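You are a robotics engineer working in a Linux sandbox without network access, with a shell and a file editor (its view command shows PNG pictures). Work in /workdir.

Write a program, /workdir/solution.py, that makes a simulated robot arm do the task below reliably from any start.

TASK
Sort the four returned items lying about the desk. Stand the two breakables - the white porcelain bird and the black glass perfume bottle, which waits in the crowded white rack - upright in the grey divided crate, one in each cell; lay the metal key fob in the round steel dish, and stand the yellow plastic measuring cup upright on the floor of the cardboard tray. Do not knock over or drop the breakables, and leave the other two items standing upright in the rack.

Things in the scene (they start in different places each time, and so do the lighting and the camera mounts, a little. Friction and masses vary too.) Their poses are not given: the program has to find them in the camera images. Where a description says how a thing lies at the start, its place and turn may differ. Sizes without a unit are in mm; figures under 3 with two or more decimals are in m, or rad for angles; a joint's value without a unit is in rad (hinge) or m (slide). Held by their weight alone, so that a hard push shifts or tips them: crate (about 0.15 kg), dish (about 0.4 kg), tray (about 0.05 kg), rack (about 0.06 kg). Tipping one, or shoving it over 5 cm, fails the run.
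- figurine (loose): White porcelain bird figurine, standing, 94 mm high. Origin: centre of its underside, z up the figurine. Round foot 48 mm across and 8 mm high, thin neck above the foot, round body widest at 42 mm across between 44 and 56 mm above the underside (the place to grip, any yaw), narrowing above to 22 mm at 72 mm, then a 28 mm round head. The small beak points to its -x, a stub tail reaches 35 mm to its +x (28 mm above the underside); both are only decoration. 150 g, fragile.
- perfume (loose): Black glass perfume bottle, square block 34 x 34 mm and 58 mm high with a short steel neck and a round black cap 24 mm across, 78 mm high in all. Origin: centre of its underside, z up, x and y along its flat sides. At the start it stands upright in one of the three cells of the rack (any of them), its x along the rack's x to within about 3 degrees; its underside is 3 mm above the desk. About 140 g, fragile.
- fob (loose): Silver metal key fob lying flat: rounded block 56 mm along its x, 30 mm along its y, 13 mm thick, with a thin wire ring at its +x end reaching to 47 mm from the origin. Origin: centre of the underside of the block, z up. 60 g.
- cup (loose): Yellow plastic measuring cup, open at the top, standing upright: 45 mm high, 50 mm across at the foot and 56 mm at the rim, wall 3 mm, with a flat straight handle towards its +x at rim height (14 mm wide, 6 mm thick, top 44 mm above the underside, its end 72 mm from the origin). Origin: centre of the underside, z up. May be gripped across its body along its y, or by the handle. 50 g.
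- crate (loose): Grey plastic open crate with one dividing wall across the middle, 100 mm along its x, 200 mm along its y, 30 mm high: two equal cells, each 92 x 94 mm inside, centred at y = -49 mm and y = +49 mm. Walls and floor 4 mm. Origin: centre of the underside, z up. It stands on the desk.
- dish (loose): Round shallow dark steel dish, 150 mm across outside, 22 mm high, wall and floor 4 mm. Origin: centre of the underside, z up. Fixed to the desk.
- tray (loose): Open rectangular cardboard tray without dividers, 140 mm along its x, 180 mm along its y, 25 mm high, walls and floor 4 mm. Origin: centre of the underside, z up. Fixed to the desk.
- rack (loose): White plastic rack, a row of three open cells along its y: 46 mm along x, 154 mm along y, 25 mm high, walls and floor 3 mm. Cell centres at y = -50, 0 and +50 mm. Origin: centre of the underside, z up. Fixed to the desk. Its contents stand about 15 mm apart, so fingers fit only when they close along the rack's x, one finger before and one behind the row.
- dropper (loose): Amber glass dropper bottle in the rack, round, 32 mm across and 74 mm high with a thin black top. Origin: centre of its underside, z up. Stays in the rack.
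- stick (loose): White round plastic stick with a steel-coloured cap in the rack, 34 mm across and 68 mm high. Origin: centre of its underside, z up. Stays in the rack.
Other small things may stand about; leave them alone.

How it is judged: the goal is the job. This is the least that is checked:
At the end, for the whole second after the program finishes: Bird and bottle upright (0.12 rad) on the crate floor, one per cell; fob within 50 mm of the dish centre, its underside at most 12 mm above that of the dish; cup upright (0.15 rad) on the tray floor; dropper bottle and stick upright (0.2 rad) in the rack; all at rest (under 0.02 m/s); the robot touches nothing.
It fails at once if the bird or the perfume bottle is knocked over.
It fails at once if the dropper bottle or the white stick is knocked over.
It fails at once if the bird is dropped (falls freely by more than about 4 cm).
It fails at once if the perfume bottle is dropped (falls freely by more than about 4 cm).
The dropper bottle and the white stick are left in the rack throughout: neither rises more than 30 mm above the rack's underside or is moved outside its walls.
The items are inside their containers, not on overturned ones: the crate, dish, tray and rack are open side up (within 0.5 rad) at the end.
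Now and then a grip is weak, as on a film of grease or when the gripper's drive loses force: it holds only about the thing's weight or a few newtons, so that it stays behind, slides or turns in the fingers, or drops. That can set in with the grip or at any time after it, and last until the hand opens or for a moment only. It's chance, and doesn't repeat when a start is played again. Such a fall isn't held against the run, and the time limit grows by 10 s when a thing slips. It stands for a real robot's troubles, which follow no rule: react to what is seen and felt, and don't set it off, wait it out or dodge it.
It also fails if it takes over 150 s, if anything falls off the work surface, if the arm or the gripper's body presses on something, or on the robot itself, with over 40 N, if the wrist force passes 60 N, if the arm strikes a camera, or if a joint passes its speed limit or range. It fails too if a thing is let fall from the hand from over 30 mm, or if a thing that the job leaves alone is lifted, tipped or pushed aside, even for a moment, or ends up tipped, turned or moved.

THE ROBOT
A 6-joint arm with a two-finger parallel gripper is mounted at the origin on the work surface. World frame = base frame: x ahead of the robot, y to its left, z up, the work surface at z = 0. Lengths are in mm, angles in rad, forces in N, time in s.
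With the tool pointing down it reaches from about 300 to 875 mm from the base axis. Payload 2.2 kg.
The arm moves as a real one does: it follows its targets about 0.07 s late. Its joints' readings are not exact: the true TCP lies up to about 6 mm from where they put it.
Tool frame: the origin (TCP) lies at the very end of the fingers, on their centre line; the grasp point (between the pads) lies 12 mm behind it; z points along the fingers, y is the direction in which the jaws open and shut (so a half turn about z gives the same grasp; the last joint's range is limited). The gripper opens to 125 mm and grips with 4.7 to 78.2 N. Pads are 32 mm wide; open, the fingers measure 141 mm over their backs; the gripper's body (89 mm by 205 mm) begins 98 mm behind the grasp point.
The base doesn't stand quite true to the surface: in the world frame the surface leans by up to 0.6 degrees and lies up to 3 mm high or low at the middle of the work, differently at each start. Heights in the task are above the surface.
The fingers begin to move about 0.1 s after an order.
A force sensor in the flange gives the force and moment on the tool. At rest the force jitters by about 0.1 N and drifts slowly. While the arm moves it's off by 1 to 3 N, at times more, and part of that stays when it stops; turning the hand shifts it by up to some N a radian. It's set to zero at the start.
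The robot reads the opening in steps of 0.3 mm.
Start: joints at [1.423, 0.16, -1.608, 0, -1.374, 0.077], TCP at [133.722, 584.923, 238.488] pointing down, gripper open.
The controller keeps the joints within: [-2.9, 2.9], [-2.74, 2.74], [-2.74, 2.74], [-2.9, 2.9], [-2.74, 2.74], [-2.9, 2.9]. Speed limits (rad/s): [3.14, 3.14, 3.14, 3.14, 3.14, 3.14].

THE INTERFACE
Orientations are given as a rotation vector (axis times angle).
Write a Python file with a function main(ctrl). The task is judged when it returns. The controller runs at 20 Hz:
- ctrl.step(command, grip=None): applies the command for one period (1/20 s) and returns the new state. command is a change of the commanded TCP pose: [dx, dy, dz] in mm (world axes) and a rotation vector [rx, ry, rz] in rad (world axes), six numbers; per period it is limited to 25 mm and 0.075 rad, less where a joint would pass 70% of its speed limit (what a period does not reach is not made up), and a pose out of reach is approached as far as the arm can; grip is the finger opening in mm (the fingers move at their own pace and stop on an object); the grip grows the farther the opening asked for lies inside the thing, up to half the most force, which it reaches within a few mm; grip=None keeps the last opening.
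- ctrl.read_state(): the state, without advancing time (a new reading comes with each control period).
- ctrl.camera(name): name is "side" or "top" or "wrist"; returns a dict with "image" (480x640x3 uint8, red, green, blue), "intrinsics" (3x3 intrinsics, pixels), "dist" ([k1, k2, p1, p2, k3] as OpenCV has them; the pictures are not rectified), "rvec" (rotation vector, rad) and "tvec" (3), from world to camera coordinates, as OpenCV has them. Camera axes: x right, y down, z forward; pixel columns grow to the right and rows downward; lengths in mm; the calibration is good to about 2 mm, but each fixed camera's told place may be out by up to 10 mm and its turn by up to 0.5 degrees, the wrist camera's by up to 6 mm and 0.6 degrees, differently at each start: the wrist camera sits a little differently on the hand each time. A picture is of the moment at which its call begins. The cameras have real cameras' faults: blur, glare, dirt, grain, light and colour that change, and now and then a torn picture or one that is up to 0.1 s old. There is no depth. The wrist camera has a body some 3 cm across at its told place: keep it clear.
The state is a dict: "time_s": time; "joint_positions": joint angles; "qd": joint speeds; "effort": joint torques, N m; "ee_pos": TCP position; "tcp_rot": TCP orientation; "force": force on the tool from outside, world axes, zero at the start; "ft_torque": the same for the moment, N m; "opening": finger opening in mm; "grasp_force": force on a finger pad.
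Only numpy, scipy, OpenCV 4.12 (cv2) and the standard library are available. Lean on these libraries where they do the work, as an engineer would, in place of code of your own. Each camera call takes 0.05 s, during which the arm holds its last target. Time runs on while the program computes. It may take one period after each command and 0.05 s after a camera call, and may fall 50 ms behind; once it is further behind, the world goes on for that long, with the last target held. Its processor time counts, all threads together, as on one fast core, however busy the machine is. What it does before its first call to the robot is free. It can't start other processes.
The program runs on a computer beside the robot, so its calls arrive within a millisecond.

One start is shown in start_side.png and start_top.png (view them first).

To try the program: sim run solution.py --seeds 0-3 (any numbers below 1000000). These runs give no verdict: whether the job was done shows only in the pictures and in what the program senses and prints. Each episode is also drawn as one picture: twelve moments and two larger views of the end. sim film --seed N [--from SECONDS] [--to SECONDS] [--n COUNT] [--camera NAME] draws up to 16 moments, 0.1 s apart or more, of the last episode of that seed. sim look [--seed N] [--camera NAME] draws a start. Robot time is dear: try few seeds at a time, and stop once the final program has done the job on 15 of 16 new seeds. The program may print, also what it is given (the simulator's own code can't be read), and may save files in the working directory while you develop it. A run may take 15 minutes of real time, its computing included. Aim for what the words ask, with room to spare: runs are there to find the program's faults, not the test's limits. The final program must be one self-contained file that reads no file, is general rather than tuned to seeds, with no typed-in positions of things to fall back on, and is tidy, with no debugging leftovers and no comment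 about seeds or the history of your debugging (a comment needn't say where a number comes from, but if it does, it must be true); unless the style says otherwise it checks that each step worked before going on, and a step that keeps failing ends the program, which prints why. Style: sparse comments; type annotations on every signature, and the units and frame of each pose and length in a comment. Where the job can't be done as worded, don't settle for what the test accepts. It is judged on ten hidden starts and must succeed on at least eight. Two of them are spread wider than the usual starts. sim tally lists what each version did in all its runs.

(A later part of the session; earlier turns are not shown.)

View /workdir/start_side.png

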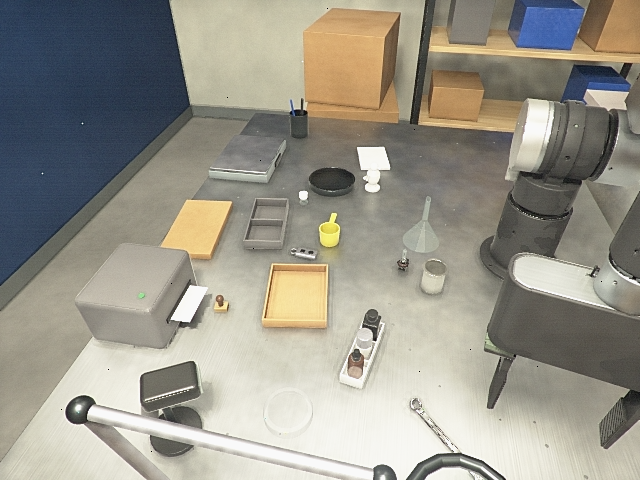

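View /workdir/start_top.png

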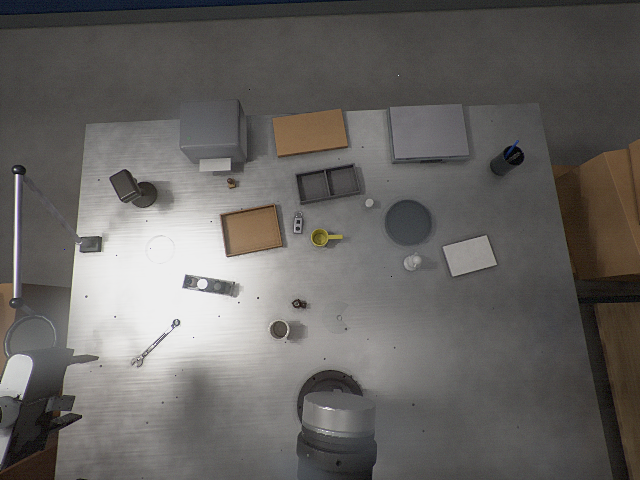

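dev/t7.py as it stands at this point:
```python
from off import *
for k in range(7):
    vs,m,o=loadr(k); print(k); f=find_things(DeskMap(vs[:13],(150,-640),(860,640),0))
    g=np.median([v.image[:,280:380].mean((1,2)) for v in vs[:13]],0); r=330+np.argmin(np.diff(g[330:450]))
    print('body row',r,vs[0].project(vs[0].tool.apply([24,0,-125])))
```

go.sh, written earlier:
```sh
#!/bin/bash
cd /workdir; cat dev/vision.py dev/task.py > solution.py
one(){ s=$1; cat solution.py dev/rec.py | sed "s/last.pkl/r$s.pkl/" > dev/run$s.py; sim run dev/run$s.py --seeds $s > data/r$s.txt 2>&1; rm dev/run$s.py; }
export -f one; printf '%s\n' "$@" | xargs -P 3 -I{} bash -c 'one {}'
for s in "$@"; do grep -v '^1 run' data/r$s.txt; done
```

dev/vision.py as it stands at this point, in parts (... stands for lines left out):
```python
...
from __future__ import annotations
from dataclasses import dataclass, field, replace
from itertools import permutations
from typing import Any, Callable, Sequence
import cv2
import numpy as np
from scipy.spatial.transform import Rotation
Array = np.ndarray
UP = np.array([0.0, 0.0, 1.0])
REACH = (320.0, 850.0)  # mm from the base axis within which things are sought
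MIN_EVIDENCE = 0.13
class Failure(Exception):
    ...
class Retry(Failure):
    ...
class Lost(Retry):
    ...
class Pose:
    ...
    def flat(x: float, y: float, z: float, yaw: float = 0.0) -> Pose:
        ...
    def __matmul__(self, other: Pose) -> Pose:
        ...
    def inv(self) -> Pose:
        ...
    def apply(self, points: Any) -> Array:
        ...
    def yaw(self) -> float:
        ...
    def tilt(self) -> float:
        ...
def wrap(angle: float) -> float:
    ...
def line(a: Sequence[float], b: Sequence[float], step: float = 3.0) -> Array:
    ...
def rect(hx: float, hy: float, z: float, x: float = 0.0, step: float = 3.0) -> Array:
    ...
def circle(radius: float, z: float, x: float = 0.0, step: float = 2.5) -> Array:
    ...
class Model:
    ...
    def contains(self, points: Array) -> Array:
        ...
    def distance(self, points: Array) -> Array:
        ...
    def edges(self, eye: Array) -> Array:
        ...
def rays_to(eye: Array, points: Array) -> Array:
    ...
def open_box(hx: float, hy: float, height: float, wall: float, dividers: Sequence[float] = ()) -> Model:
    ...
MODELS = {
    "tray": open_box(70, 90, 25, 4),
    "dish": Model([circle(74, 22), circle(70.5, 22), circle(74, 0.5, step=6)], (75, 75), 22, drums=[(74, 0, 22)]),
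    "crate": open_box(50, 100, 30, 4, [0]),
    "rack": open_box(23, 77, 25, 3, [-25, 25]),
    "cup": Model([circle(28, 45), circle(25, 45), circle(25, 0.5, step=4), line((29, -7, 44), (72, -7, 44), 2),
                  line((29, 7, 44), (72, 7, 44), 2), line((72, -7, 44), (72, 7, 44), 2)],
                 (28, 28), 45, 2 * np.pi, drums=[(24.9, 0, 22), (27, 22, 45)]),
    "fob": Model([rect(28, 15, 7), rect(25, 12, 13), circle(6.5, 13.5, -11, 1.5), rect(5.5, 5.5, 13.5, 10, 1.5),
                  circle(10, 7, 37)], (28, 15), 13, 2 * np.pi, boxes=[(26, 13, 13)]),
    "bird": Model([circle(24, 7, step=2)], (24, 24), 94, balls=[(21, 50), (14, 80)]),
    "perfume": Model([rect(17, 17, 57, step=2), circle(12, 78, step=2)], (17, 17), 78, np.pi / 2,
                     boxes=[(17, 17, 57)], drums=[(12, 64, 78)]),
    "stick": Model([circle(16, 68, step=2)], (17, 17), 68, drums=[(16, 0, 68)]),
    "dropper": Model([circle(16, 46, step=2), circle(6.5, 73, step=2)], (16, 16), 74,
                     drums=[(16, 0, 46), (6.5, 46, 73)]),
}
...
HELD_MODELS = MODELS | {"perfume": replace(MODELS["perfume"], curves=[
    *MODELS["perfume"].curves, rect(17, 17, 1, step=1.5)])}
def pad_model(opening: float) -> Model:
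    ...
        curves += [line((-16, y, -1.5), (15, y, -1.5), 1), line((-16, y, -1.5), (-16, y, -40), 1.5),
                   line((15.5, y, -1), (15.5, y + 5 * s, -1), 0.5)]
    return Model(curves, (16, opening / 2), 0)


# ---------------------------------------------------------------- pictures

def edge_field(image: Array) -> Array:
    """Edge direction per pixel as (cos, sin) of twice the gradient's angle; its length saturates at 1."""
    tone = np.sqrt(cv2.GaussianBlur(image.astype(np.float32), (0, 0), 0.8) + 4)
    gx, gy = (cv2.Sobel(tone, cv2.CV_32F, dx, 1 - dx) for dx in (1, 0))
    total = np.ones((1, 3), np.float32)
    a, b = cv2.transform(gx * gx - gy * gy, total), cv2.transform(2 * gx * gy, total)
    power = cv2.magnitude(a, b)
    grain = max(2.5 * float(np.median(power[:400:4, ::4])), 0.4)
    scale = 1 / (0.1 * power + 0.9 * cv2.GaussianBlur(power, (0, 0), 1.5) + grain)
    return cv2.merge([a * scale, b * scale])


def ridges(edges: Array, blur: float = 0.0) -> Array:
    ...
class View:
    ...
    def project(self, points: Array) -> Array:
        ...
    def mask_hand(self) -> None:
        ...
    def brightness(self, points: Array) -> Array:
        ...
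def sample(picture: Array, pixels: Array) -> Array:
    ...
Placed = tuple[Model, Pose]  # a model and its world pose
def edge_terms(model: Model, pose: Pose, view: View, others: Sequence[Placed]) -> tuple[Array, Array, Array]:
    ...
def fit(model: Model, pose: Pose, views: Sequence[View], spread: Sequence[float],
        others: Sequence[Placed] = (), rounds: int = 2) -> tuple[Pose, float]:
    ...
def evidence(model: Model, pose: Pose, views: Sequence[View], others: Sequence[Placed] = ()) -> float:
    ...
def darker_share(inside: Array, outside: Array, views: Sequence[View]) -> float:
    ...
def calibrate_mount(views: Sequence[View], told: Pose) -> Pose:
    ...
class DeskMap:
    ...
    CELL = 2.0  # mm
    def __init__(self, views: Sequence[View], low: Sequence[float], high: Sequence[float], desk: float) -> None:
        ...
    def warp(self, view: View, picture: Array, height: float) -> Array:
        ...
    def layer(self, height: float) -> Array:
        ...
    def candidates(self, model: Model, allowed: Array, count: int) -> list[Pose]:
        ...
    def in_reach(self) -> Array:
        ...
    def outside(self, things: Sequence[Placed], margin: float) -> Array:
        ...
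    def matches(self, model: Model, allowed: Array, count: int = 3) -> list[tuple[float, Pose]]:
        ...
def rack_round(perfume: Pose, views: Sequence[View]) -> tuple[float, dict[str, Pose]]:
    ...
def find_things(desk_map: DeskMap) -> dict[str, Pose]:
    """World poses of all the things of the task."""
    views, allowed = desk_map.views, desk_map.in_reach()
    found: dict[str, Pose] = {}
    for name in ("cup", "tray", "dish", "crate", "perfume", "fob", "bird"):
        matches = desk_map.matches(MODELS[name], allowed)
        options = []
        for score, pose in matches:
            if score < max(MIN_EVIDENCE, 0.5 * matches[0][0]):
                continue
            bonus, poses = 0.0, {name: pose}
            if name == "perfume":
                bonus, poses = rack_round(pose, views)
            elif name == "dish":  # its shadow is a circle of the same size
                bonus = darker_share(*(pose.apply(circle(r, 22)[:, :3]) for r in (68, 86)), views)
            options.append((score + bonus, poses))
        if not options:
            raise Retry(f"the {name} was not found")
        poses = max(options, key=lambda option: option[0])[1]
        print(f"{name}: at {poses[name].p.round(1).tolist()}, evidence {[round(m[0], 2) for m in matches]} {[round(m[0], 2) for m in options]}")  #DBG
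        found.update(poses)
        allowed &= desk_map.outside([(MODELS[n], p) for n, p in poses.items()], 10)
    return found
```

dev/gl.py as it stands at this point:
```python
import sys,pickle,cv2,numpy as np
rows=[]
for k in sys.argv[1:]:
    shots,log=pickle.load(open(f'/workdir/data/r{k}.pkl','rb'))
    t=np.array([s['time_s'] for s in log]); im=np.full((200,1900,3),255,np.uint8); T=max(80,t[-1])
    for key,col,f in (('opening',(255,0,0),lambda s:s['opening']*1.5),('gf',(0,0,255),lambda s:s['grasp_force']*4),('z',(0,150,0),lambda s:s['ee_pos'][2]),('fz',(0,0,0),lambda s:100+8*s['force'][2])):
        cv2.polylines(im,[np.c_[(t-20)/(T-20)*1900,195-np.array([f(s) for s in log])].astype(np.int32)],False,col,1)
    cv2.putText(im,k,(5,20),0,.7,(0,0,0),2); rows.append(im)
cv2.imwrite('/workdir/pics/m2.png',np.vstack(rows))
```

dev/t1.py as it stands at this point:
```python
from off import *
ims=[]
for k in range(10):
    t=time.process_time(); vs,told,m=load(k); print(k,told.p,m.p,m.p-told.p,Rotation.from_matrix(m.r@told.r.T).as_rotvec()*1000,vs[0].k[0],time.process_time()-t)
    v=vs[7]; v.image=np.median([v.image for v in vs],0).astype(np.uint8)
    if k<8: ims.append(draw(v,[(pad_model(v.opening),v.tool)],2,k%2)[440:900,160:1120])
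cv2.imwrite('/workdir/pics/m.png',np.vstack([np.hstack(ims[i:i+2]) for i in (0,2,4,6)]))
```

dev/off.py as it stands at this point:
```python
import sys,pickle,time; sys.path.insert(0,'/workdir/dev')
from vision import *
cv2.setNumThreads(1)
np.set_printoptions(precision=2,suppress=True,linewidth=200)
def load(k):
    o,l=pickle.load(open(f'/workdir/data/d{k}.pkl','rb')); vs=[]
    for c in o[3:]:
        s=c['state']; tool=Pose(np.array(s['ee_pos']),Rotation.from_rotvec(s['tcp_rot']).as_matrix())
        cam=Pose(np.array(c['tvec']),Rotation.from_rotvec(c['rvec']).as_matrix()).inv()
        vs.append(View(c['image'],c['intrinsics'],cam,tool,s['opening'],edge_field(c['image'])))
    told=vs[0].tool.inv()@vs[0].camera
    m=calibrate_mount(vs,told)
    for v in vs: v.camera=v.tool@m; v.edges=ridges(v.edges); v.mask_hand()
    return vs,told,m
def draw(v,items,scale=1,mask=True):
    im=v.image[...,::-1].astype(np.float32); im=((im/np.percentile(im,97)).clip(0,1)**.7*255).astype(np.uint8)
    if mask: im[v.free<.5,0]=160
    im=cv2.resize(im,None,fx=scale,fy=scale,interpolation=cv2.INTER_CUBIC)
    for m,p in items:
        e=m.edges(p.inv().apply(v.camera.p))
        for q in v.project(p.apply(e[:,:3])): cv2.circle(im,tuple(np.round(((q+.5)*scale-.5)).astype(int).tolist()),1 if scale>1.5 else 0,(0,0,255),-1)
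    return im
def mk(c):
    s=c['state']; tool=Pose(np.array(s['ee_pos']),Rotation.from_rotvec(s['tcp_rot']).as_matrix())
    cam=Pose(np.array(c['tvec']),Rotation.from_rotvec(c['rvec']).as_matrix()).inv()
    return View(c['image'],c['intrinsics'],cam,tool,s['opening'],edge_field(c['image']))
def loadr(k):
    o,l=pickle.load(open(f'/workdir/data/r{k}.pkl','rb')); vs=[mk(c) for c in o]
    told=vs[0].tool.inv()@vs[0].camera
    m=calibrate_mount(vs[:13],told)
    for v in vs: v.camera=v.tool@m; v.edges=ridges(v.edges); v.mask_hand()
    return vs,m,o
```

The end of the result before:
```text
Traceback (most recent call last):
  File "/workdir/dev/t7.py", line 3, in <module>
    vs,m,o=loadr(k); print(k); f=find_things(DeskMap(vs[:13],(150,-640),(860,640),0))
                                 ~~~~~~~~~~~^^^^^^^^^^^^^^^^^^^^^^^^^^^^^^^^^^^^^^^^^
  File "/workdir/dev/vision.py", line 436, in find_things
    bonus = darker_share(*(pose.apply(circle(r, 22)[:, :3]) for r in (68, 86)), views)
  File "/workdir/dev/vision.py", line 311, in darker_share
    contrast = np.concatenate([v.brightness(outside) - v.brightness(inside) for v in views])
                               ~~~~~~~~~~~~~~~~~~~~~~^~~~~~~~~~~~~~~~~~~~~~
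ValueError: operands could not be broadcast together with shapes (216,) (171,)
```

```bash
cd /workdir/dev; python3 - <<'E'
s=open('vision.py').read()
s=s.replace("""                bonus = darker_share(*(pose.apply(circle(r, 22)[:, :3]) for r in (68, 86)), views)""","""                ring = circle(68, 22)[:, :3]
                bonus = darker_share(pose.apply(ring), pose.apply(ring * (1.25, 1.25, 1)), views)""")
open('vision.py','w').write(s)
E
python3 t7.py | grep -E 'dish|perf|body'; ./go.sh 10 11 12
```

```text
dish: at [583.0, 380.8, 2.9], evidence [0.27, 0.22, 0.03] [1.14, 1.01]
perfume: at [457.9, -32.0, 8.0], evidence [0.35, 0.21, 0.2] [1.04, 0.48, 0.27]
body row 417 [361.19 413.59]
dish: at [563.2, -315.7, 3.4], evidence [0.49, 0.12, 0.0] [1.49]
perfume: at [437.0, -201.2, 5.1], evidence [0.59, 0.15, 0.15] [1.2]
body row 409 [331.38 407.36]
dish: at [496.7, 212.2, 4.1], evidence [0.32, 0.16, 0.04] [1.27, 0.83]
perfume: at [426.7, -98.2, 2.8], evidence [0.5, 0.13, 0.12] [1.09]
body row 413 [360.87 410.86]
dish: at [529.0, -301.0, 1.2], evidence [0.42, 0.2, 0.03] [1.42]
perfume: at [381.5, 310.2, 2.5], evidence [0.66, 0.19, 0.12] [1.37]
body row 401 [354.84 400.12]
dish: at [581.5, 281.8, 6.1], evidence [0.49, 0.15, 0.09] [1.49]
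perfume: at [430.1, 246.7, 7.1], evidence [0.6, 0.16, 0.07] [1.26]
body row 374 [352.52 373.18]
dish: at [686.7, 0.9, 2.4], evidence [0.46, 0.16, 0.03] [1.41]
perfume: at [444.1, -52.6, 3.5], evidence [0.36, 0.23, 0.14] [0.94, 0.53]
body row 366 [362.87 364.51]
dish: at [611.2, -17.6, 6.0], evidence [0.42, 0.09, 0.03] [1.37]
perfume: at [456.6, 68.7, 8.1], evidence [0.43, 0.24, 0.02] [1.0, 0.43]
body row 410 [365.38 408.51]
seed 10: ran (77.44 s, 7.29 s of it while the program computed)
  peaks (forces smoothed over 0.04 s; joint_speed as a share of its limit): {'wrist_N': 12.31, 'joint_speed': 0.36}
  printed:
    cup: at [417.2, -92.3, 4.9], evidence [0.68, 0.15, -0.02] [0.68]
    tray: at [690.2, -83.5, 2.6], evidence [0.49, 0.14, 0.13] [0.49]
    dish: at [541.1, 362.9, 6.4], evidence [0.35, 0.2, 0.05] [1.25, 0.97]
    crate: at [594.9, -317.7, 2.6], evidence [0.54, 0.15, 0.09] [0.54]
    perfume: at [362.2, 276.2, 8.7], evidence [0.56, 0.17, 0.02] [1.19]
    fob: at [509.3, 30.4, 5.6], evidence [0.76, 0.37, 0.12] [0.76]
    bird: at [486.9, -220.6, 2.5], evidence [0.38, 0.09, 0.08] [0.38]
      21.9 s  perfume moved [1.2 0.2 0. ] 0.003 ev 0.37
      23.2 s  perfume moved [ 0.1 -0.7 -0. ] 0.008 ev 0.35
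      26.0 s  gripped 33.9 39.0 N
      26.7 s  in hand 0.79 0.73 [ 0.4 -0.4  1.8]
      27.9 s  in hand 0.88 0.89 [-0.8 -0.2  1.6]
      33.1 s  in hand 0.85 0.85 [-0.9 -0.2  2.2]
      34.2 s  in hand 0.92 0.92 [-0.9 -0.3  2.3]
      36.3 s  floor felt True at -5.3
      37.9 s  perfume moved [1.4 0.5 0. ] -0.012 ev 0.22
      37.9 s  the perfume is in the crate
      38.9 s  bird moved [ 1.2 -1.7  0. ] 0.000 ev 0.16
      40.1 s  bird moved [-0.1 -0.2  0. ] 0.000 ev 0.08
      42.7 s  gripped 41.0 39.1 N
      43.4 s  in hand 0.82 0.82 [ 0.1 -0.  -0. ]
      44.5 s  in hand 0.66 0.68 [-0.8 -0.1 -1.6]
      45.7 s  in hand 0.55 0.57 [-0.1  0.   2.4]
      46.6 s  in hand 0.73 0.75 [-0.3  0.   2.4]
      48.5 s  floor felt True at -1.9
      50.0 s  bird moved [-0.7  0.9 -0. ] 0.000 ev 0.40
      50.0 s  the bird is in the crate
      51.5 s  cup moved [ 0.8 -2.5  0. ] -0.020 ev 0.46
      52.4 s  cup moved [ 1.  -0.5 -0. ] -0.011 ev 0.33
      54.5 s  gripped 54.8 39.0 N
      55.2 s  in hand 0.86 0.87 [-0.4  0.   1.1]
      56.3 s  in hand 0.88 0.88 [-0.5  0.   1. ]
      58.2 s  in hand 0.79 0.80 [-0.4 -0.1  1. ]
      59.0 s  in hand 0.86 0.87 [-0.5 -0.1  0.9]
      61.0 s  floor felt True at -3.1
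      62.6 s  cup moved [0.3 1.  0. ] -0.001 ev 0.67
      62.6 s  the cup is in the tray
      63.8 s  fob moved [ 2.  -1.8  0. ] 0.009 ev 0.78
      64.8 s  fob moved [ 0.1 -0.6  0. ] 0.005 ev 0.61
      67.5 s  gripped 29.8 39.1 N
      68.2 s  in hand 0.70 0.74 [ 0.9 -0.1 -2.7]
      69.3 s  in hand 0.80 0.81 [-0.8  0.1  0.7]
      71.8 s  in hand 0.68 0.78 [-0.2 -0.2 -1.5]
      72.6 s  in hand 0.72 0.79 [-0.6 -0.2 -1.4]
      74.4 s  floor felt True at -0.1
      76.1 s  fob moved [-1.5  0.4  0. ] -0.000 ev 0.54
      76.1 s  the fob is in the dish
    All four items are sorted.
seed 10 drawn, picture: /workdir/pics/film_21_10.png
seed 11: ran (77.51 s, 7.06 s of it while the program computed)
  peaks (forces smoothed over 0.04 s; joint_speed as a share of its limit): {'wrist_N': 6.69, 'joint_speed': 0.43}
  printed:
    cup: at [529.3, 161.0, -0.9], evidence [0.58, 0.1, -0.01] [0.58]
    tray: at [545.3, 325.3, -0.4], evidence [0.32, 0.23, 0.04] [0.32, 0.23]
    dish: at [501.2, -200.4, 2.4], evidence [0.32, 0.18, 0.05] [1.27, 0.89]
    crate: at [661.8, 16.5, -0.1], evidence [0.33, 0.2, 0.1] [0.33, 0.2]
    perfume: at [458.8, 24.5, 1.5], evidence [0.44, 0.17, 0.14] [0.95]
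    fob: at [373.5, 296.9, -0.2], evidence [0.51, 0.31, 0.04] [0.51, 0.31]
    bird: at [521.8, -374.5, 1.2], evidence [0.35, 0.12, 0.08] [0.35]
      23.2 s  perfume moved [2.5 0.8 0. ] 0.008 ev 0.27
      24.5 s  perfume moved [ 1.  -0.3 -0. ] 0.004 ev 0.26
      26.9 s  gripped 33.9 39.1 N
      27.6 s  in hand 0.69 0.92 [ 2.1 -0.4  4.6]
      28.8 s  in hand 0.61 0.85 [-1.8 -0.3 15.9]
      30.6 s  in hand 0.85 0.98 [-1.3 -0.3 14.9]
      31.7 s  in hand 0.80 0.94 [-2.3 -0.3 17.8]
      33.6 s  floor felt True at 8.1
      35.1 s  perfume moved [ 0.7  1.  -0. ] -0.005 ev 0.30
      35.1 s  the perfume is in the crate
      37.3 s  bird moved [ 2.  -0.7  0. ] 0.000 ev 0.43
      38.0 s  bird moved [ 0.2 -0.2 -0. ] 0.000 ev 0.31
      40.5 s  gripped 41.0 39.1 N
      41.2 s  in hand 0.77 0.77 [0.7 0.1 0.2]
      42.3 s  in hand 0.70 0.70 [ 0.9  0.1 -1.6]
      44.7 s  in hand 0.50 0.50 [-1.3  0.3 -0.3]
      45.6 s  in hand 0.50 0.50 [-0.9  0.2 -0.2]
      47.4 s  floor felt True at -0.4
      48.9 s  bird moved [-1.6 -0.6 -0. ] 0.000 ev 0.49
      48.9 s  the bird is in the crate
      50.2 s  cup moved [0.3 2.1 0. ] 0.002 ev 0.61
      51.1 s  cup moved [ 0.3  0.6 -0. ] 0.005 ev 0.47
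      53.2 s  gripped 54.8 39.0 N
      53.9 s  in hand 0.85 0.87 [-0.  -0.   0.9]
      55.0 s  in hand 0.85 0.86 [-0.   0.   0.7]
      56.4 s  in hand 0.85 0.87 [-0.1 -0.   1. ]
      57.2 s  in hand 0.87 0.87 [ 0.  -0.   0.4]
      59.2 s  floor felt True at -3.2
      60.8 s  cup moved [ 0.2 -0.7 -0. ] 0.007 ev 0.61
      60.8 s  the cup is in the tray
      62.4 s  fob moved [0.8 2.1 0. ] 0.033 ev 0.62
      63.4 s  fob moved [0.1 0.7 0. ] 0.006 ev 0.51
      66.2 s  gripped 29.8 39.1 N
      66.9 s  in hand 0.72 0.76 [-0.  -0.  -0.9]
      68.1 s  in hand 0.82 0.83 [-0.2  0.1 -0.6]
      71.7 s  in hand 0.77 0.81 [ 1.9 -0.3 -4.4]
      72.8 s  in hand 0.79 0.84 [ 1.  -0.3 -3.4]
      74.5 s  floor felt True at -0.1
      76.2 s  fob moved [-1.6 -0.1 -0. ] -0.007 ev 0.64
      76.2 s  the fob is in the dish
    All four items are sorted.
seed 11 drawn, picture: /workdir/pics/film_20_11.png
seed 12: ran (92.07 s, 7.87 s of it while the program computed)
  peaks (forces smoothed over 0.04 s; joint_speed as a share of its limit): {'wrist_N': 11.74, 'joint_speed': 0.45}
  printed:
    cup: at [554.3, 173.4, 2.0], evidence [0.59, 0.18, 0.15] [0.59]
    tray: at [562.1, -11.2, 4.9], evidence [0.47, 0.24, 0.11] [0.47, 0.24]
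    dish: at [588.1, 362.7, 4.5], evidence [0.58, 0.15, 0.06] [1.57]
    crate: at [651.0, -251.5, 6.0], evidence [0.6, 0.31, 0.17] [0.6, 0.31]
    perfume: at [432.4, -33.5, 5.5], evidence [0.55, 0.28, 0.19] [1.09, 0.52]
    fob: at [516.5, -231.9, 4.1], evidence [0.55, 0.29, 0.14] [0.55, 0.29]
    bird: at [462.7, 386.0, 2.0], evidence [0.42, 0.1, 0.04] [0.42]
      24.7 s  perfume moved [ 3.1 -2.5 -0. ] -0.026 ev 0.39
      25.5 s  perfume moved [ 0.1 -0.3  0. ] -0.021 ev 0.29
      27.9 s  gripped 33.9 39.1 N
      28.6 s  in hand 0.30 0.68 [ 0.9 -0.3  8.6]
      28.6 s  in hand wide 0.71 [ 9.3 -0.3 11.8] tilt 0.17
      30.4 s  perfume: it slipped in the fingers and was put back
      31.6 s  perfume moved [1.1 0.1 0. ] 0.001 ev 0.37
      32.4 s  perfume moved [ 0.1 -0.4  0. ] -0.012 ev 0.31
      34.8 s  gripped 33.9 39.1 N
      35.5 s  in hand 0.67 0.61 [-1.1  0.   0.7]
      36.7 s  in hand 0.80 0.81 [-1.6 -0.1  2.1]
      39.1 s  in hand 0.72 0.67 [-2.  -0.3  5. ]
      40.2 s  in hand 0.65 0.73 [-2.3 -1.1  5.2]
      41.9 s  floor felt True at 0.9
      44.0 s  perfume moved [-0.3  3.6  0. ] 0.004 ev 0.27
      44.0 s  the perfume is in the crate
      47.3 s  bird moved [ 2.6 -0.5 -0. ] 0.000 ev 0.23
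      48.5 s  bird moved [ 0.2  0.2 -0. ] 0.000 ev 0.17
      51.6 s  gripped 41.0 39.1 N
      52.3 s  in hand 1.01 1.00 [ 0.2 -0.  -0.3]
      53.4 s  in hand 0.87 0.87 [-1.2  0.  -0.3]
      57.6 s  in hand 0.65 0.69 [-1.8  0.4  3. ]
      58.4 s  in hand 0.71 0.74 [-0.6  0.1  3.2]
      60.0 s  floor felt True at 1.5
      61.6 s  bird moved [-1.7  1.  -0. ] 0.000 ev 0.49
      61.6 s  the bird is in the crate
      63.8 s  cup moved [ 2.1 -1.9 -0. ] 0.000 ev 0.62
      64.7 s  cup moved [0.7 0.4 0. ] -0.003 ev 0.55
      66.8 s  gripped 54.5 39.0 N
      67.5 s  in hand 0.88 0.89 [-0.3  0.   1.5]
      68.6 s  in hand 0.90 0.91 [-0.6  0.1  1.3]
      70.6 s  in hand 0.78 0.82 [ 2.9  0.  -1.7]
      71.5 s  in hand 0.79 0.82 [ 2.2  0.  -1. ]
      73.3 s  floor felt True at -1.7
      74.9 s  cup moved [0.1 0.8 0. ] -0.005 ev 0.51
      74.9 s  the cup is in the tray
      76.9 s  fob moved [ 2.  -2.3  0. ] 0.018 ev 0.68
      77.9 s  fob moved [-0.3 -0.5 -0. ] 0.003 ev 0.58
      80.5 s  gripped 29.8 39.1 N
      81.2 s  in hand 0.80 0.83 [-1.4  0.  -0. ]
      82.3 s  in hand 0.88 0.91 [-0.8  0.   0.8]
      86.5 s  in hand 0.80 0.90 [ 1.5 -0.1 -4.6]
      87.3 s  in hand 0.81 0.89 [ 1.6 -0.1 -4.6]
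      89.1 s  floor felt True at -1.3
      90.7 s  fob moved [-0.5 -0.2  0. ] -0.015 ev 0.74
      90.7 s  the fob is in the dish
    All four items are sorted.
seed 12 drawn, picture: /workdir/pics/film_22_12.png
```

```bash
cd /workdir/dev; cat > crops.py <<'E'
import sys,pickle,cv2,numpy as np
rows=[]
for a in sys.argv[1:]:
    k,t0,t1=a.split(':'); shots,log=pickle.load(open(f'/workdir/data/r{k}.pkl','rb')); ims=[]
    for c in shots:
        if float(t0)<=c['state']['time_s']<=float(t1):
            im=c['image'][170:430,230:450,::-1].astype(np.float32); im=((im/np.percentile(im,98)).clip(0,1)**.6*255).astype(np.uint8)
            im=cv2.resize(im,(320,378),interpolation=cv2.INTER_CUBIC); cv2.putText(im,f"{k} {c['state']['time_s']:.1f}",(5,20),0,.6,(0,0,255),2)
            for y in range(0,378,29): cv2.line(im,(0,y),(8,y),(0,0,255))
            ims.append(im)
    ims=(ims+[ims[0]*0]*6)[:6]; rows.append(np.hstack(ims))
cv2.imwrite('/workdir/pics/m.png',np.vstack(rows))
E
python3 crops.py 11:24:33 12:25:35.6 12:34.5:44 10:37.5:46; python3 gl.py 10 11 12
```

View /workdir/pics/m.png

View /workdir/pics/m2.png

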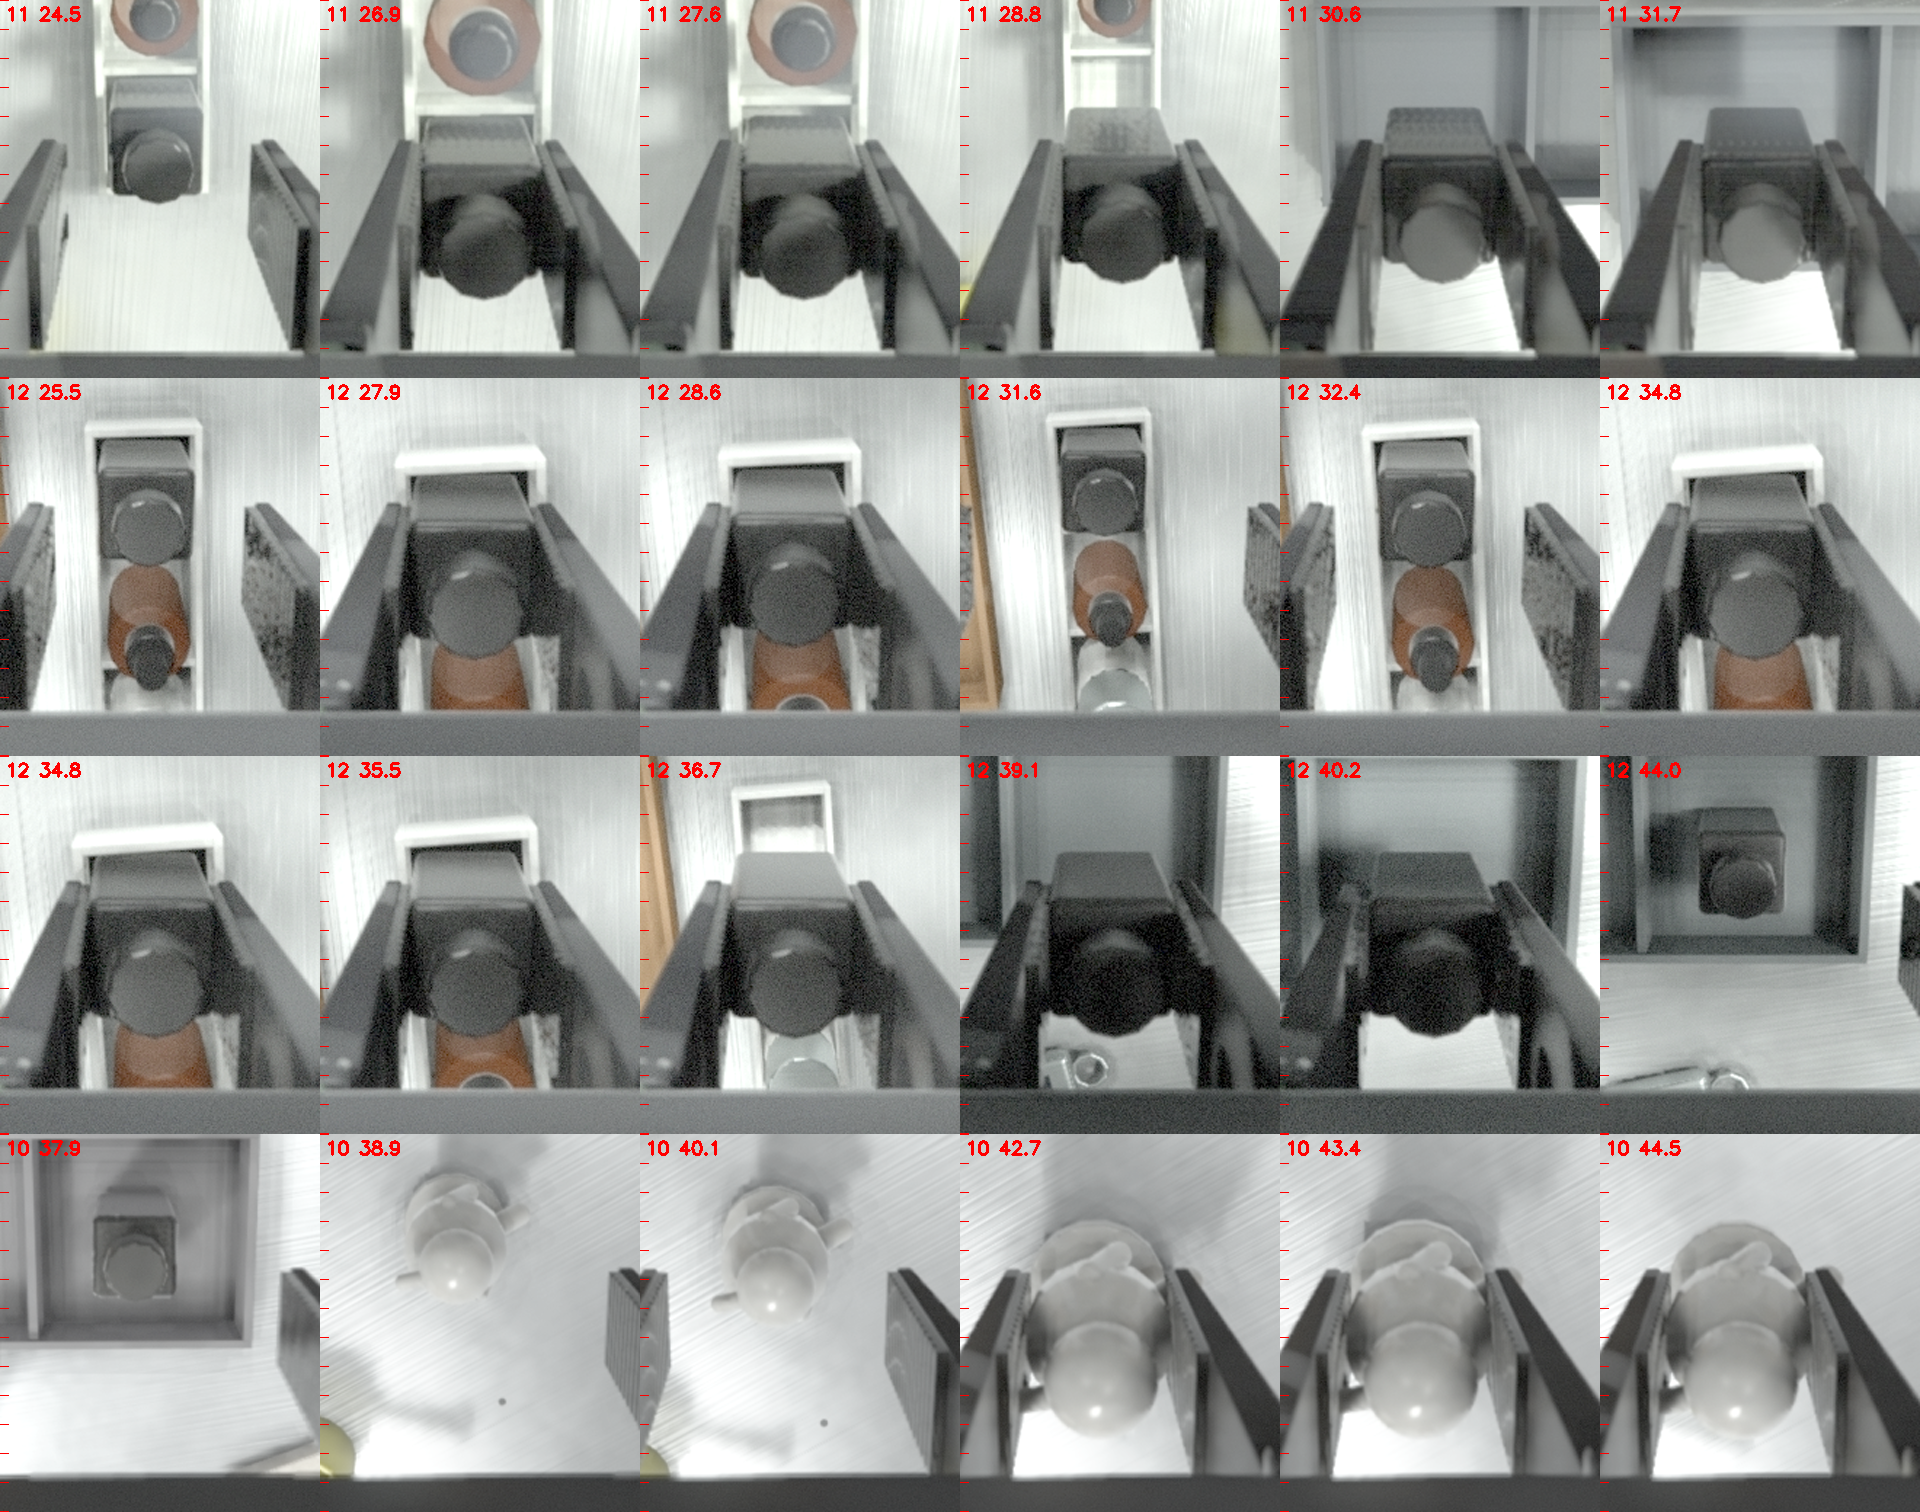

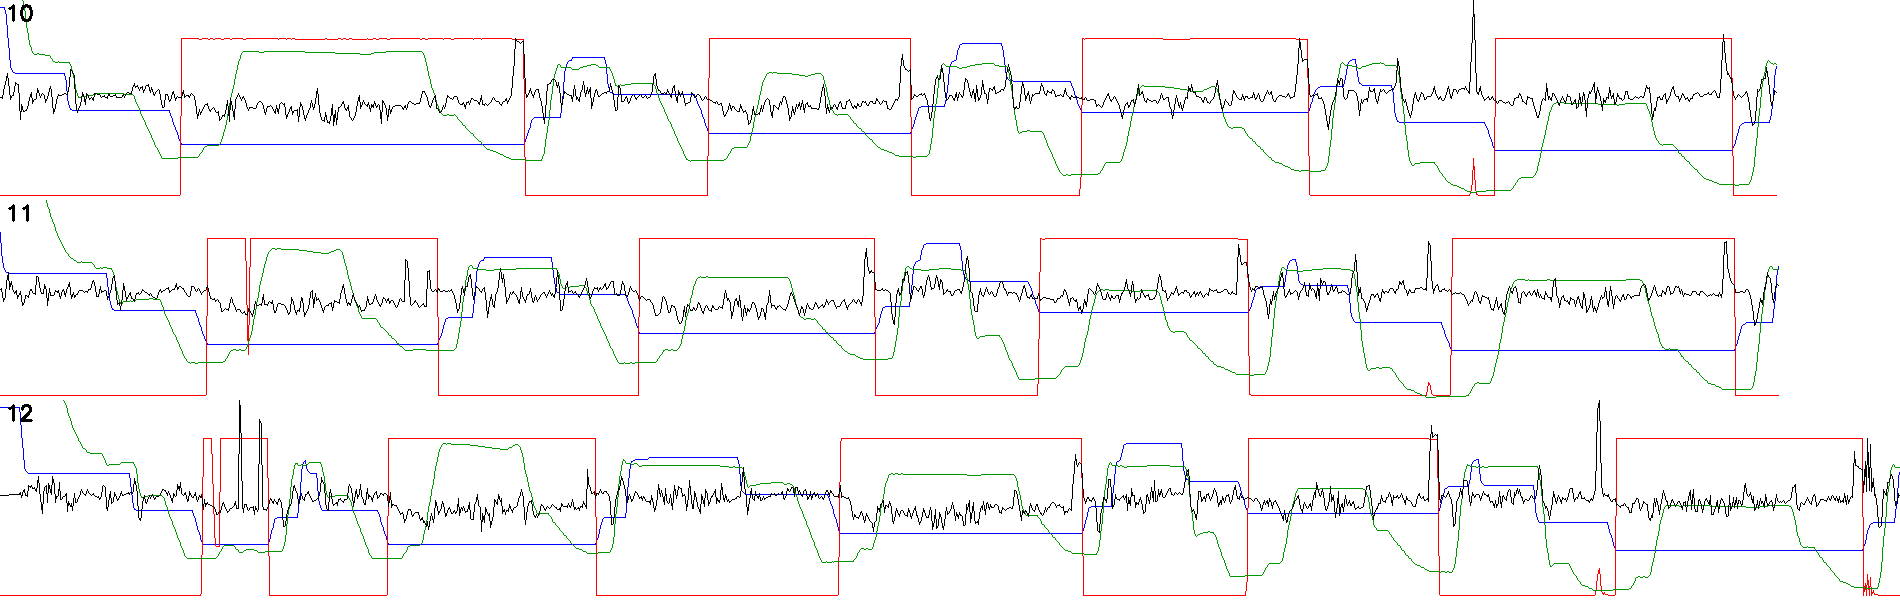

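```bash
cd /workdir/dev; python3 - <<'E'
s=open('vision.py').read()
s=s.replace("""    grain = max(2.5 * float(np.median(power[:400:4, ::4])), 0.4)
""","""    grain = GR(power)
""").replace("\ndef edge_field","\nGR=lambda power: max(2.5 * float(np.median(power[:400:4, ::4])), 0.4)\ndef edge_field")
open('vision_x.py','w').write(s)
E
sed 's/from vision import/from vision_x import/' off.py > offx.py
cat > t8.py <<'E'
from offx import *
import vision_x
mode=int(sys.argv[1])
def loc(p,k,fl): return np.maximum(k*np.exp(cv2.blur(np.log(p+0.02),(21,21))),fl)
vision_x.GR=[vision_x.GR,lambda p:loc(p,3,.3),lambda p:np.minimum(loc(p,3,.2),max(2.5 * float(np.median(p[:400:4, ::4])), 0.2)),lambda p:loc(p,2,.1)][mode]
out={};cl={}
for k in (0,1,2,3,4,5,6,10,11,12):
    vs,m,o=loadr(k); dm=DeskMap(vs[:13],(150,-640),(860,640),0); allowed=dm.in_reach()
    for n in ("cup", "tray", "dish", "crate", "perfume", "fob", "bird"):
        M=MODELS[n]; ms=dm.matches(M,allowed,4); p=ms[0][1]
        out.setdefault(n,[]).append((ms[0][0],max([e for e,q in ms if np.linalg.norm(q.p-p.p)>30]+[0])))
        allowed&=dm.outside([(M,p)],10)
        if n in('bird','perfume'):
            for v in [v for v in vs[13:] if v.opening>55 and np.linalg.norm((v.tool.p-p.p)[:2])<8][:2]:
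                q,s=fit(M,p,[v],(3,3,0,0,0,.02 if M.period else 0)); e=evidence(M,q,[v]); fs=[]
                for d in ((25,0,0),(0,25,0),(-20,-20,0),(60,0,0)):
                    q,s2=fit(M,Pose(p.p+v.tool.r@d,p.r),[v],(3,3,0,0,0,.02 if M.period else 0)); fs.append((s2,evidence(M,q,[v])))
                cl.setdefault(n,[]).append((s,e,*np.max(fs,0)))
print('mode',mode)
for n,a in out.items():
    a=np.array(a); print(f'{n:7}',a[:,0],a[:,1],round((a[:,0]/(a[:,1]+1e-3)).min(),2))
for n,a in cl.items(): print(n); print(np.array(a).T)
E
export OMP_NUM_THREADS=1; for a in 0 1 2 3; do python3 t8.py $a > o_$a.txt & done; wait; cat o_*.txt; rm o_*.txt
```

```text
mode 0
cup     [0.64 0.75 0.65 0.68 0.69 0.64 0.66 0.68 0.58 0.59] [0.21 0.17 0.17 0.18 0.17 0.2  0.17 0.15 0.11 0.18] 3.07
tray    [0.44 0.49 0.42 0.48 0.5  0.58 0.46 0.49 0.32 0.47] [0.13 0.   0.04 0.06 0.12 0.11 0.03 0.   0.04 0.  ] 3.41
dish    [0.27 0.49 0.32 0.42 0.49 0.46 0.42 0.35 0.32 0.58] [0.04 0.01 0.04 0.03 0.04 0.03 0.03 0.05 0.05 0.06] 6.46
crate   [0.4  0.46 0.37 0.45 0.51 0.54 0.61 0.54 0.33 0.6 ] [0.09 0.12 0.05 0.19 0.11 0.1  0.14 0.15 0.11 0.17] 2.4
perfume [0.35 0.59 0.5  0.66 0.6  0.36 0.43 0.56 0.44 0.55] [0.21 0.15 0.13 0.19 0.16 0.23 0.24 0.17 0.17 0.28] 1.54
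fob     [0.71 0.48 0.49 0.69 0.48 0.68 0.72 0.76 0.51 0.55] [0.16 0.07 0.25 0.17 0.23 0.11 0.12 0.   0.1  0.18] 1.98
bird    [0.32 0.28 0.35 0.41 0.37 0.35 0.3  0.38 0.35 0.42] [0.31 0.24 0.31 0.33 0.25 0.34 0.23 0.27 0.16 0.35] 1.02
perfume
[[0.63 0.67 0.66 0.53 0.8  0.71 0.71 0.68 0.67 0.56 0.69 0.59 0.63 0.66 0.7  0.62 0.78 0.72 0.73 0.66]
 [0.3  0.3  0.41 0.29 0.51 0.27 0.42 0.34 0.41 0.22 0.36 0.23 0.34 0.27 0.44 0.36 0.54 0.48 0.43 0.35]
 [0.43 0.6  0.4  0.41 0.61 0.48 0.6  0.52 0.49 0.48 0.65 0.45 0.26 0.29 0.47 0.37 0.54 0.49 0.36 0.41]
 [0.22 0.26 0.11 0.08 0.25 0.18 0.29 0.21 0.1  0.08 0.32 0.2  0.06 0.13 0.17 0.17 0.28 0.22 0.06 0.11]]
bird
[[0.61 0.63 0.51 0.6  0.77 0.77 0.58 0.54 0.55 0.61 0.58 0.61 0.47 0.46 0.7  0.65 0.55 0.54]
 [0.32 0.31 0.24 0.38 0.46 0.45 0.26 0.22 0.22 0.31 0.36 0.37 0.18 0.07 0.43 0.3  0.24 0.19]
 [0.19 0.22 0.18 0.23 0.17 0.17 0.17 0.18 0.32 0.32 0.17 0.15 0.12 0.13 0.14 0.13 0.12 0.12]
 [0.08 0.05 0.05 0.03 0.02 0.02 0.09 0.1  0.07 0.08 0.06 0.01 0.02 0.01 0.02 0.02 0.05 0.04]]
mode 1
cup     [0.5  0.57 0.49 0.51 0.55 0.48 0.5  0.56 0.39 0.44] [0.13 0.11 0.11 0.12 0.1  0.12 0.1  0.11 0.04 0.12] 3.7
tray    [0.29 0.33 0.29 0.31 0.31 0.36 0.33 0.29 0.23 0.31] [0.17 0.03 0.   0.04 0.   0.07 0.   0.01 0.03 0.08] 1.75
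dish    [0.21 0.34 0.26 0.26 0.39 0.33 0.32 0.26 0.21 0.45] [0.02 0.02 0.02 0.02 0.04 0.04 0.02 0.03 0.03 0.02] 7.12
crate   [0.28 0.34 0.29 0.35 0.34 0.37 0.44 0.38 0.24 0.42] [0.18 0.13 0.06 0.07 0.14 0.06 0.11 0.1  0.07 0.09] 1.5
perfume [0.22 0.41 0.38 0.47 0.48 0.25 0.29 0.39 0.35 0.38] [0.16 0.11 0.08 0.14 0.1  0.11 0.08 0.13 0.14 0.16] 1.39
fob     [0.47 0.33 0.28 0.46 0.31 0.45 0.47 0.52 0.32 0.37] [0.06 0.08 0.09 0.06 0.09 0.06 0.09 0.06 0.07 0.07] 3.07
bird    [0.21 0.2  0.25 0.28 0.27 0.22 0.21 0.23 0.24 0.28] [0.21 0.2  0.22 0.23 0.19 0.19 0.16 0.21 0.13 0.25] 1.0
perfume
[[0.5  0.59 0.56 0.47 0.72 0.64 0.59 0.57 0.53 0.5  0.59 0.5  0.5  0.6  0.64 0.56 0.66 0.63 0.62 0.57]
 [0.22 0.25 0.33 0.23 0.46 0.39 0.34 0.31 0.22 0.18 0.3  0.17 0.28 0.29 0.42 0.35 0.45 0.34 0.38 0.32]
 [0.32 0.37 0.32 0.3  0.45 0.36 0.43 0.41 0.39 0.38 0.54 0.37 0.22 0.24 0.36 0.29 0.36 0.36 0.22 0.39]
 [0.13 0.16 0.08 0.06 0.2  0.13 0.15 0.11 0.2  0.18 0.27 0.18 0.14 0.12 0.11 0.11 0.18 0.14 0.04 0.08]]
bird
[[0.38 0.44 0.63 0.63 0.41 0.39 0.36 0.4  0.43 0.4  0.38 0.43 0.32 0.33 0.48 0.44 0.44 0.43]
 [0.17 0.25 0.35 0.35 0.14 0.12 0.15 0.21 0.26 0.24 0.2  0.25 0.11 0.03 0.32 0.24 0.19 0.18]
 [0.13 0.11 0.13 0.13 0.13 0.13 0.13 0.11 0.09 0.12 0.1  0.1  0.07 0.11 0.08 0.09 0.07 0.08]
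 [0.04 0.   0.01 0.01 0.05 0.06 0.06 0.04 0.03 0.03 0.03 0.   0.01 0.   0.01 0.01 0.01 0.  ]]
mode 2
cup     [0.64 0.76 0.65 0.68 0.69 0.64 0.66 0.68 0.58 0.59] [0.21 0.17 0.17 0.18 0.17 0.2  0.17 0.15 0.11 0.18] 3.07
tray    [0.44 0.49 0.42 0.48 0.5  0.57 0.46 0.49 0.32 0.46] [0.13 0.02 0.04 0.07 0.12 0.11 0.04 0.   0.04 0.07] 3.37
dish    [0.27 0.49 0.32 0.42 0.48 0.46 0.42 0.35 0.33 0.58] [0.04 0.01 0.04 0.03 0.04 0.04 0.03 0.05 0.05 0.06] 6.44
crate   [0.4  0.46 0.37 0.45 0.5  0.54 0.61 0.54 0.33 0.6 ] [0.09 0.11 0.05 0.19 0.1  0.06 0.14 0.15 0.1  0.17] 2.41
perfume [0.35 0.59 0.5  0.66 0.6  0.35 0.43 0.56 0.46 0.55] [0.21 0.15 0.13 0.19 0.16 0.23 0.24 0.17 0.17 0.28] 1.53
fob     [0.71 0.49 0.49 0.69 0.48 0.67 0.72 0.76 0.52 0.55] [0.07 0.07 0.24 0.17 0.23 0.11 0.16 0.   0.1  0.18] 1.98
bird    [0.32 0.28 0.35 0.41 0.37 0.35 0.3  0.38 0.35 0.42] [0.31 0.28 0.31 0.33 0.25 0.34 0.24 0.27 0.16 0.35] 1.01
perfume
[[0.63 0.66 0.66 0.53 0.8  0.71 0.71 0.67 0.67 0.56 0.69 0.59 0.63 0.66 0.71 0.62 0.79 0.72 0.72 0.66]
 [0.3  0.3  0.41 0.28 0.51 0.27 0.42 0.34 0.41 0.24 0.36 0.23 0.34 0.27 0.44 0.36 0.54 0.48 0.42 0.36]
 [0.43 0.6  0.39 0.38 0.62 0.48 0.6  0.52 0.49 0.48 0.65 0.45 0.25 0.29 0.47 0.37 0.54 0.47 0.36 0.41]
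 [0.22 0.26 0.11 0.08 0.25 0.18 0.29 0.21 0.11 0.11 0.32 0.2  0.06 0.12 0.17 0.17 0.28 0.21 0.06 0.11]]
bird
[[0.61 0.64 0.52 0.6  0.77 0.77 0.58 0.54 0.55 0.61 0.58 0.61 0.46 0.46 0.7  0.65 0.55 0.54]
 [0.32 0.32 0.25 0.37 0.46 0.45 0.26 0.22 0.22 0.3  0.36 0.37 0.17 0.06 0.43 0.31 0.23 0.2 ]
 [0.19 0.22 0.18 0.23 0.17 0.17 0.17 0.18 0.32 0.32 0.17 0.15 0.12 0.14 0.14 0.13 0.12 0.12]
 [0.08 0.05 0.05 0.03 0.02 0.02 0.08 0.09 0.07 0.08 0.06 0.01 0.02 0.01 0.04 0.02 0.05 0.03]]
mode 3
cup     [0.54 0.63 0.53 0.56 0.59 0.52 0.54 0.6  0.44 0.48] [0.14 0.12 0.12 0.13 0.12 0.14 0.12 0.12 0.1  0.13] 3.6
tray    [0.33 0.36 0.31 0.35 0.36 0.4  0.36 0.33 0.25 0.34] [0.13 0.03 0.   0.05 0.11 0.08 0.   0.01 0.04 0.08] 2.45
dish    [0.22 0.38 0.28 0.29 0.42 0.37 0.34 0.28 0.23 0.49] [0.05 0.02 0.04 0.03 0.04 0.04 0.03 0.04 0.03 0.03] 4.72
crate   [0.31 0.37 0.3  0.37 0.38 0.41 0.48 0.42 0.26 0.47] [0.19 0.1  0.06 0.08 0.12 0.06 0.12 0.12 0.08 0.1 ] 1.6
perfume [0.25 0.46 0.42 0.52 0.51 0.27 0.32 0.44 0.38 0.43] [0.17 0.13 0.09 0.16 0.11 0.17 0.09 0.14 0.14 0.2 ] 1.48
fob     [0.52 0.37 0.32 0.51 0.34 0.51 0.53 0.58 0.36 0.41] [0.06 0.05 0.11 0.13 0.1  0.07 0.1  0.07 0.09 0.15] 2.77
bird    [0.24 0.23 0.27 0.32 0.3  0.26 0.24 0.27 0.27 0.32] [0.24 0.22 0.24 0.25 0.21 0.23 0.17 0.23 0.14 0.28] 1.0
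perfume
[[0.52 0.61 0.59 0.49 0.75 0.67 0.62 0.59 0.54 0.52 0.62 0.52 0.53 0.64 0.66 0.58 0.69 0.66 0.66 0.6 ]
 [0.24 0.27 0.36 0.25 0.48 0.4  0.37 0.32 0.3  0.18 0.32 0.18 0.31 0.31 0.43 0.36 0.48 0.43 0.41 0.35]
 [0.35 0.39 0.35 0.33 0.5  0.4  0.47 0.43 0.41 0.41 0.55 0.4  0.24 0.26 0.39 0.3  0.4  0.38 0.24 0.41]
 [0.15 0.17 0.08 0.06 0.22 0.14 0.18 0.11 0.22 0.2  0.3  0.19 0.16 0.13 0.12 0.12 0.2  0.16 0.04 0.09]]
bird
[[ 0.43  0.5   0.68  0.68  0.46  0.43  0.41  0.45  0.47  0.45  0.44  0.48  0.37  0.37  0.54  0.5   0.49  0.48]
 [ 0.19  0.29  0.39  0.39  0.17  0.15  0.16  0.24  0.3   0.26  0.25  0.28  0.13  0.03  0.36  0.26  0.22  0.22]
 [ 0.15  0.18  0.14  0.15  0.15  0.15  0.15  0.13  0.11  0.14  0.13  0.11  0.08  0.13  0.11  0.12  0.08  0.09]
 [ 0.04  0.01  0.01  0.02  0.06  0.07  0.07  0.05  0.04  0.04  0.04  0.    0.01  0.    0.01  0.04  0.01 -0.  ]]
```

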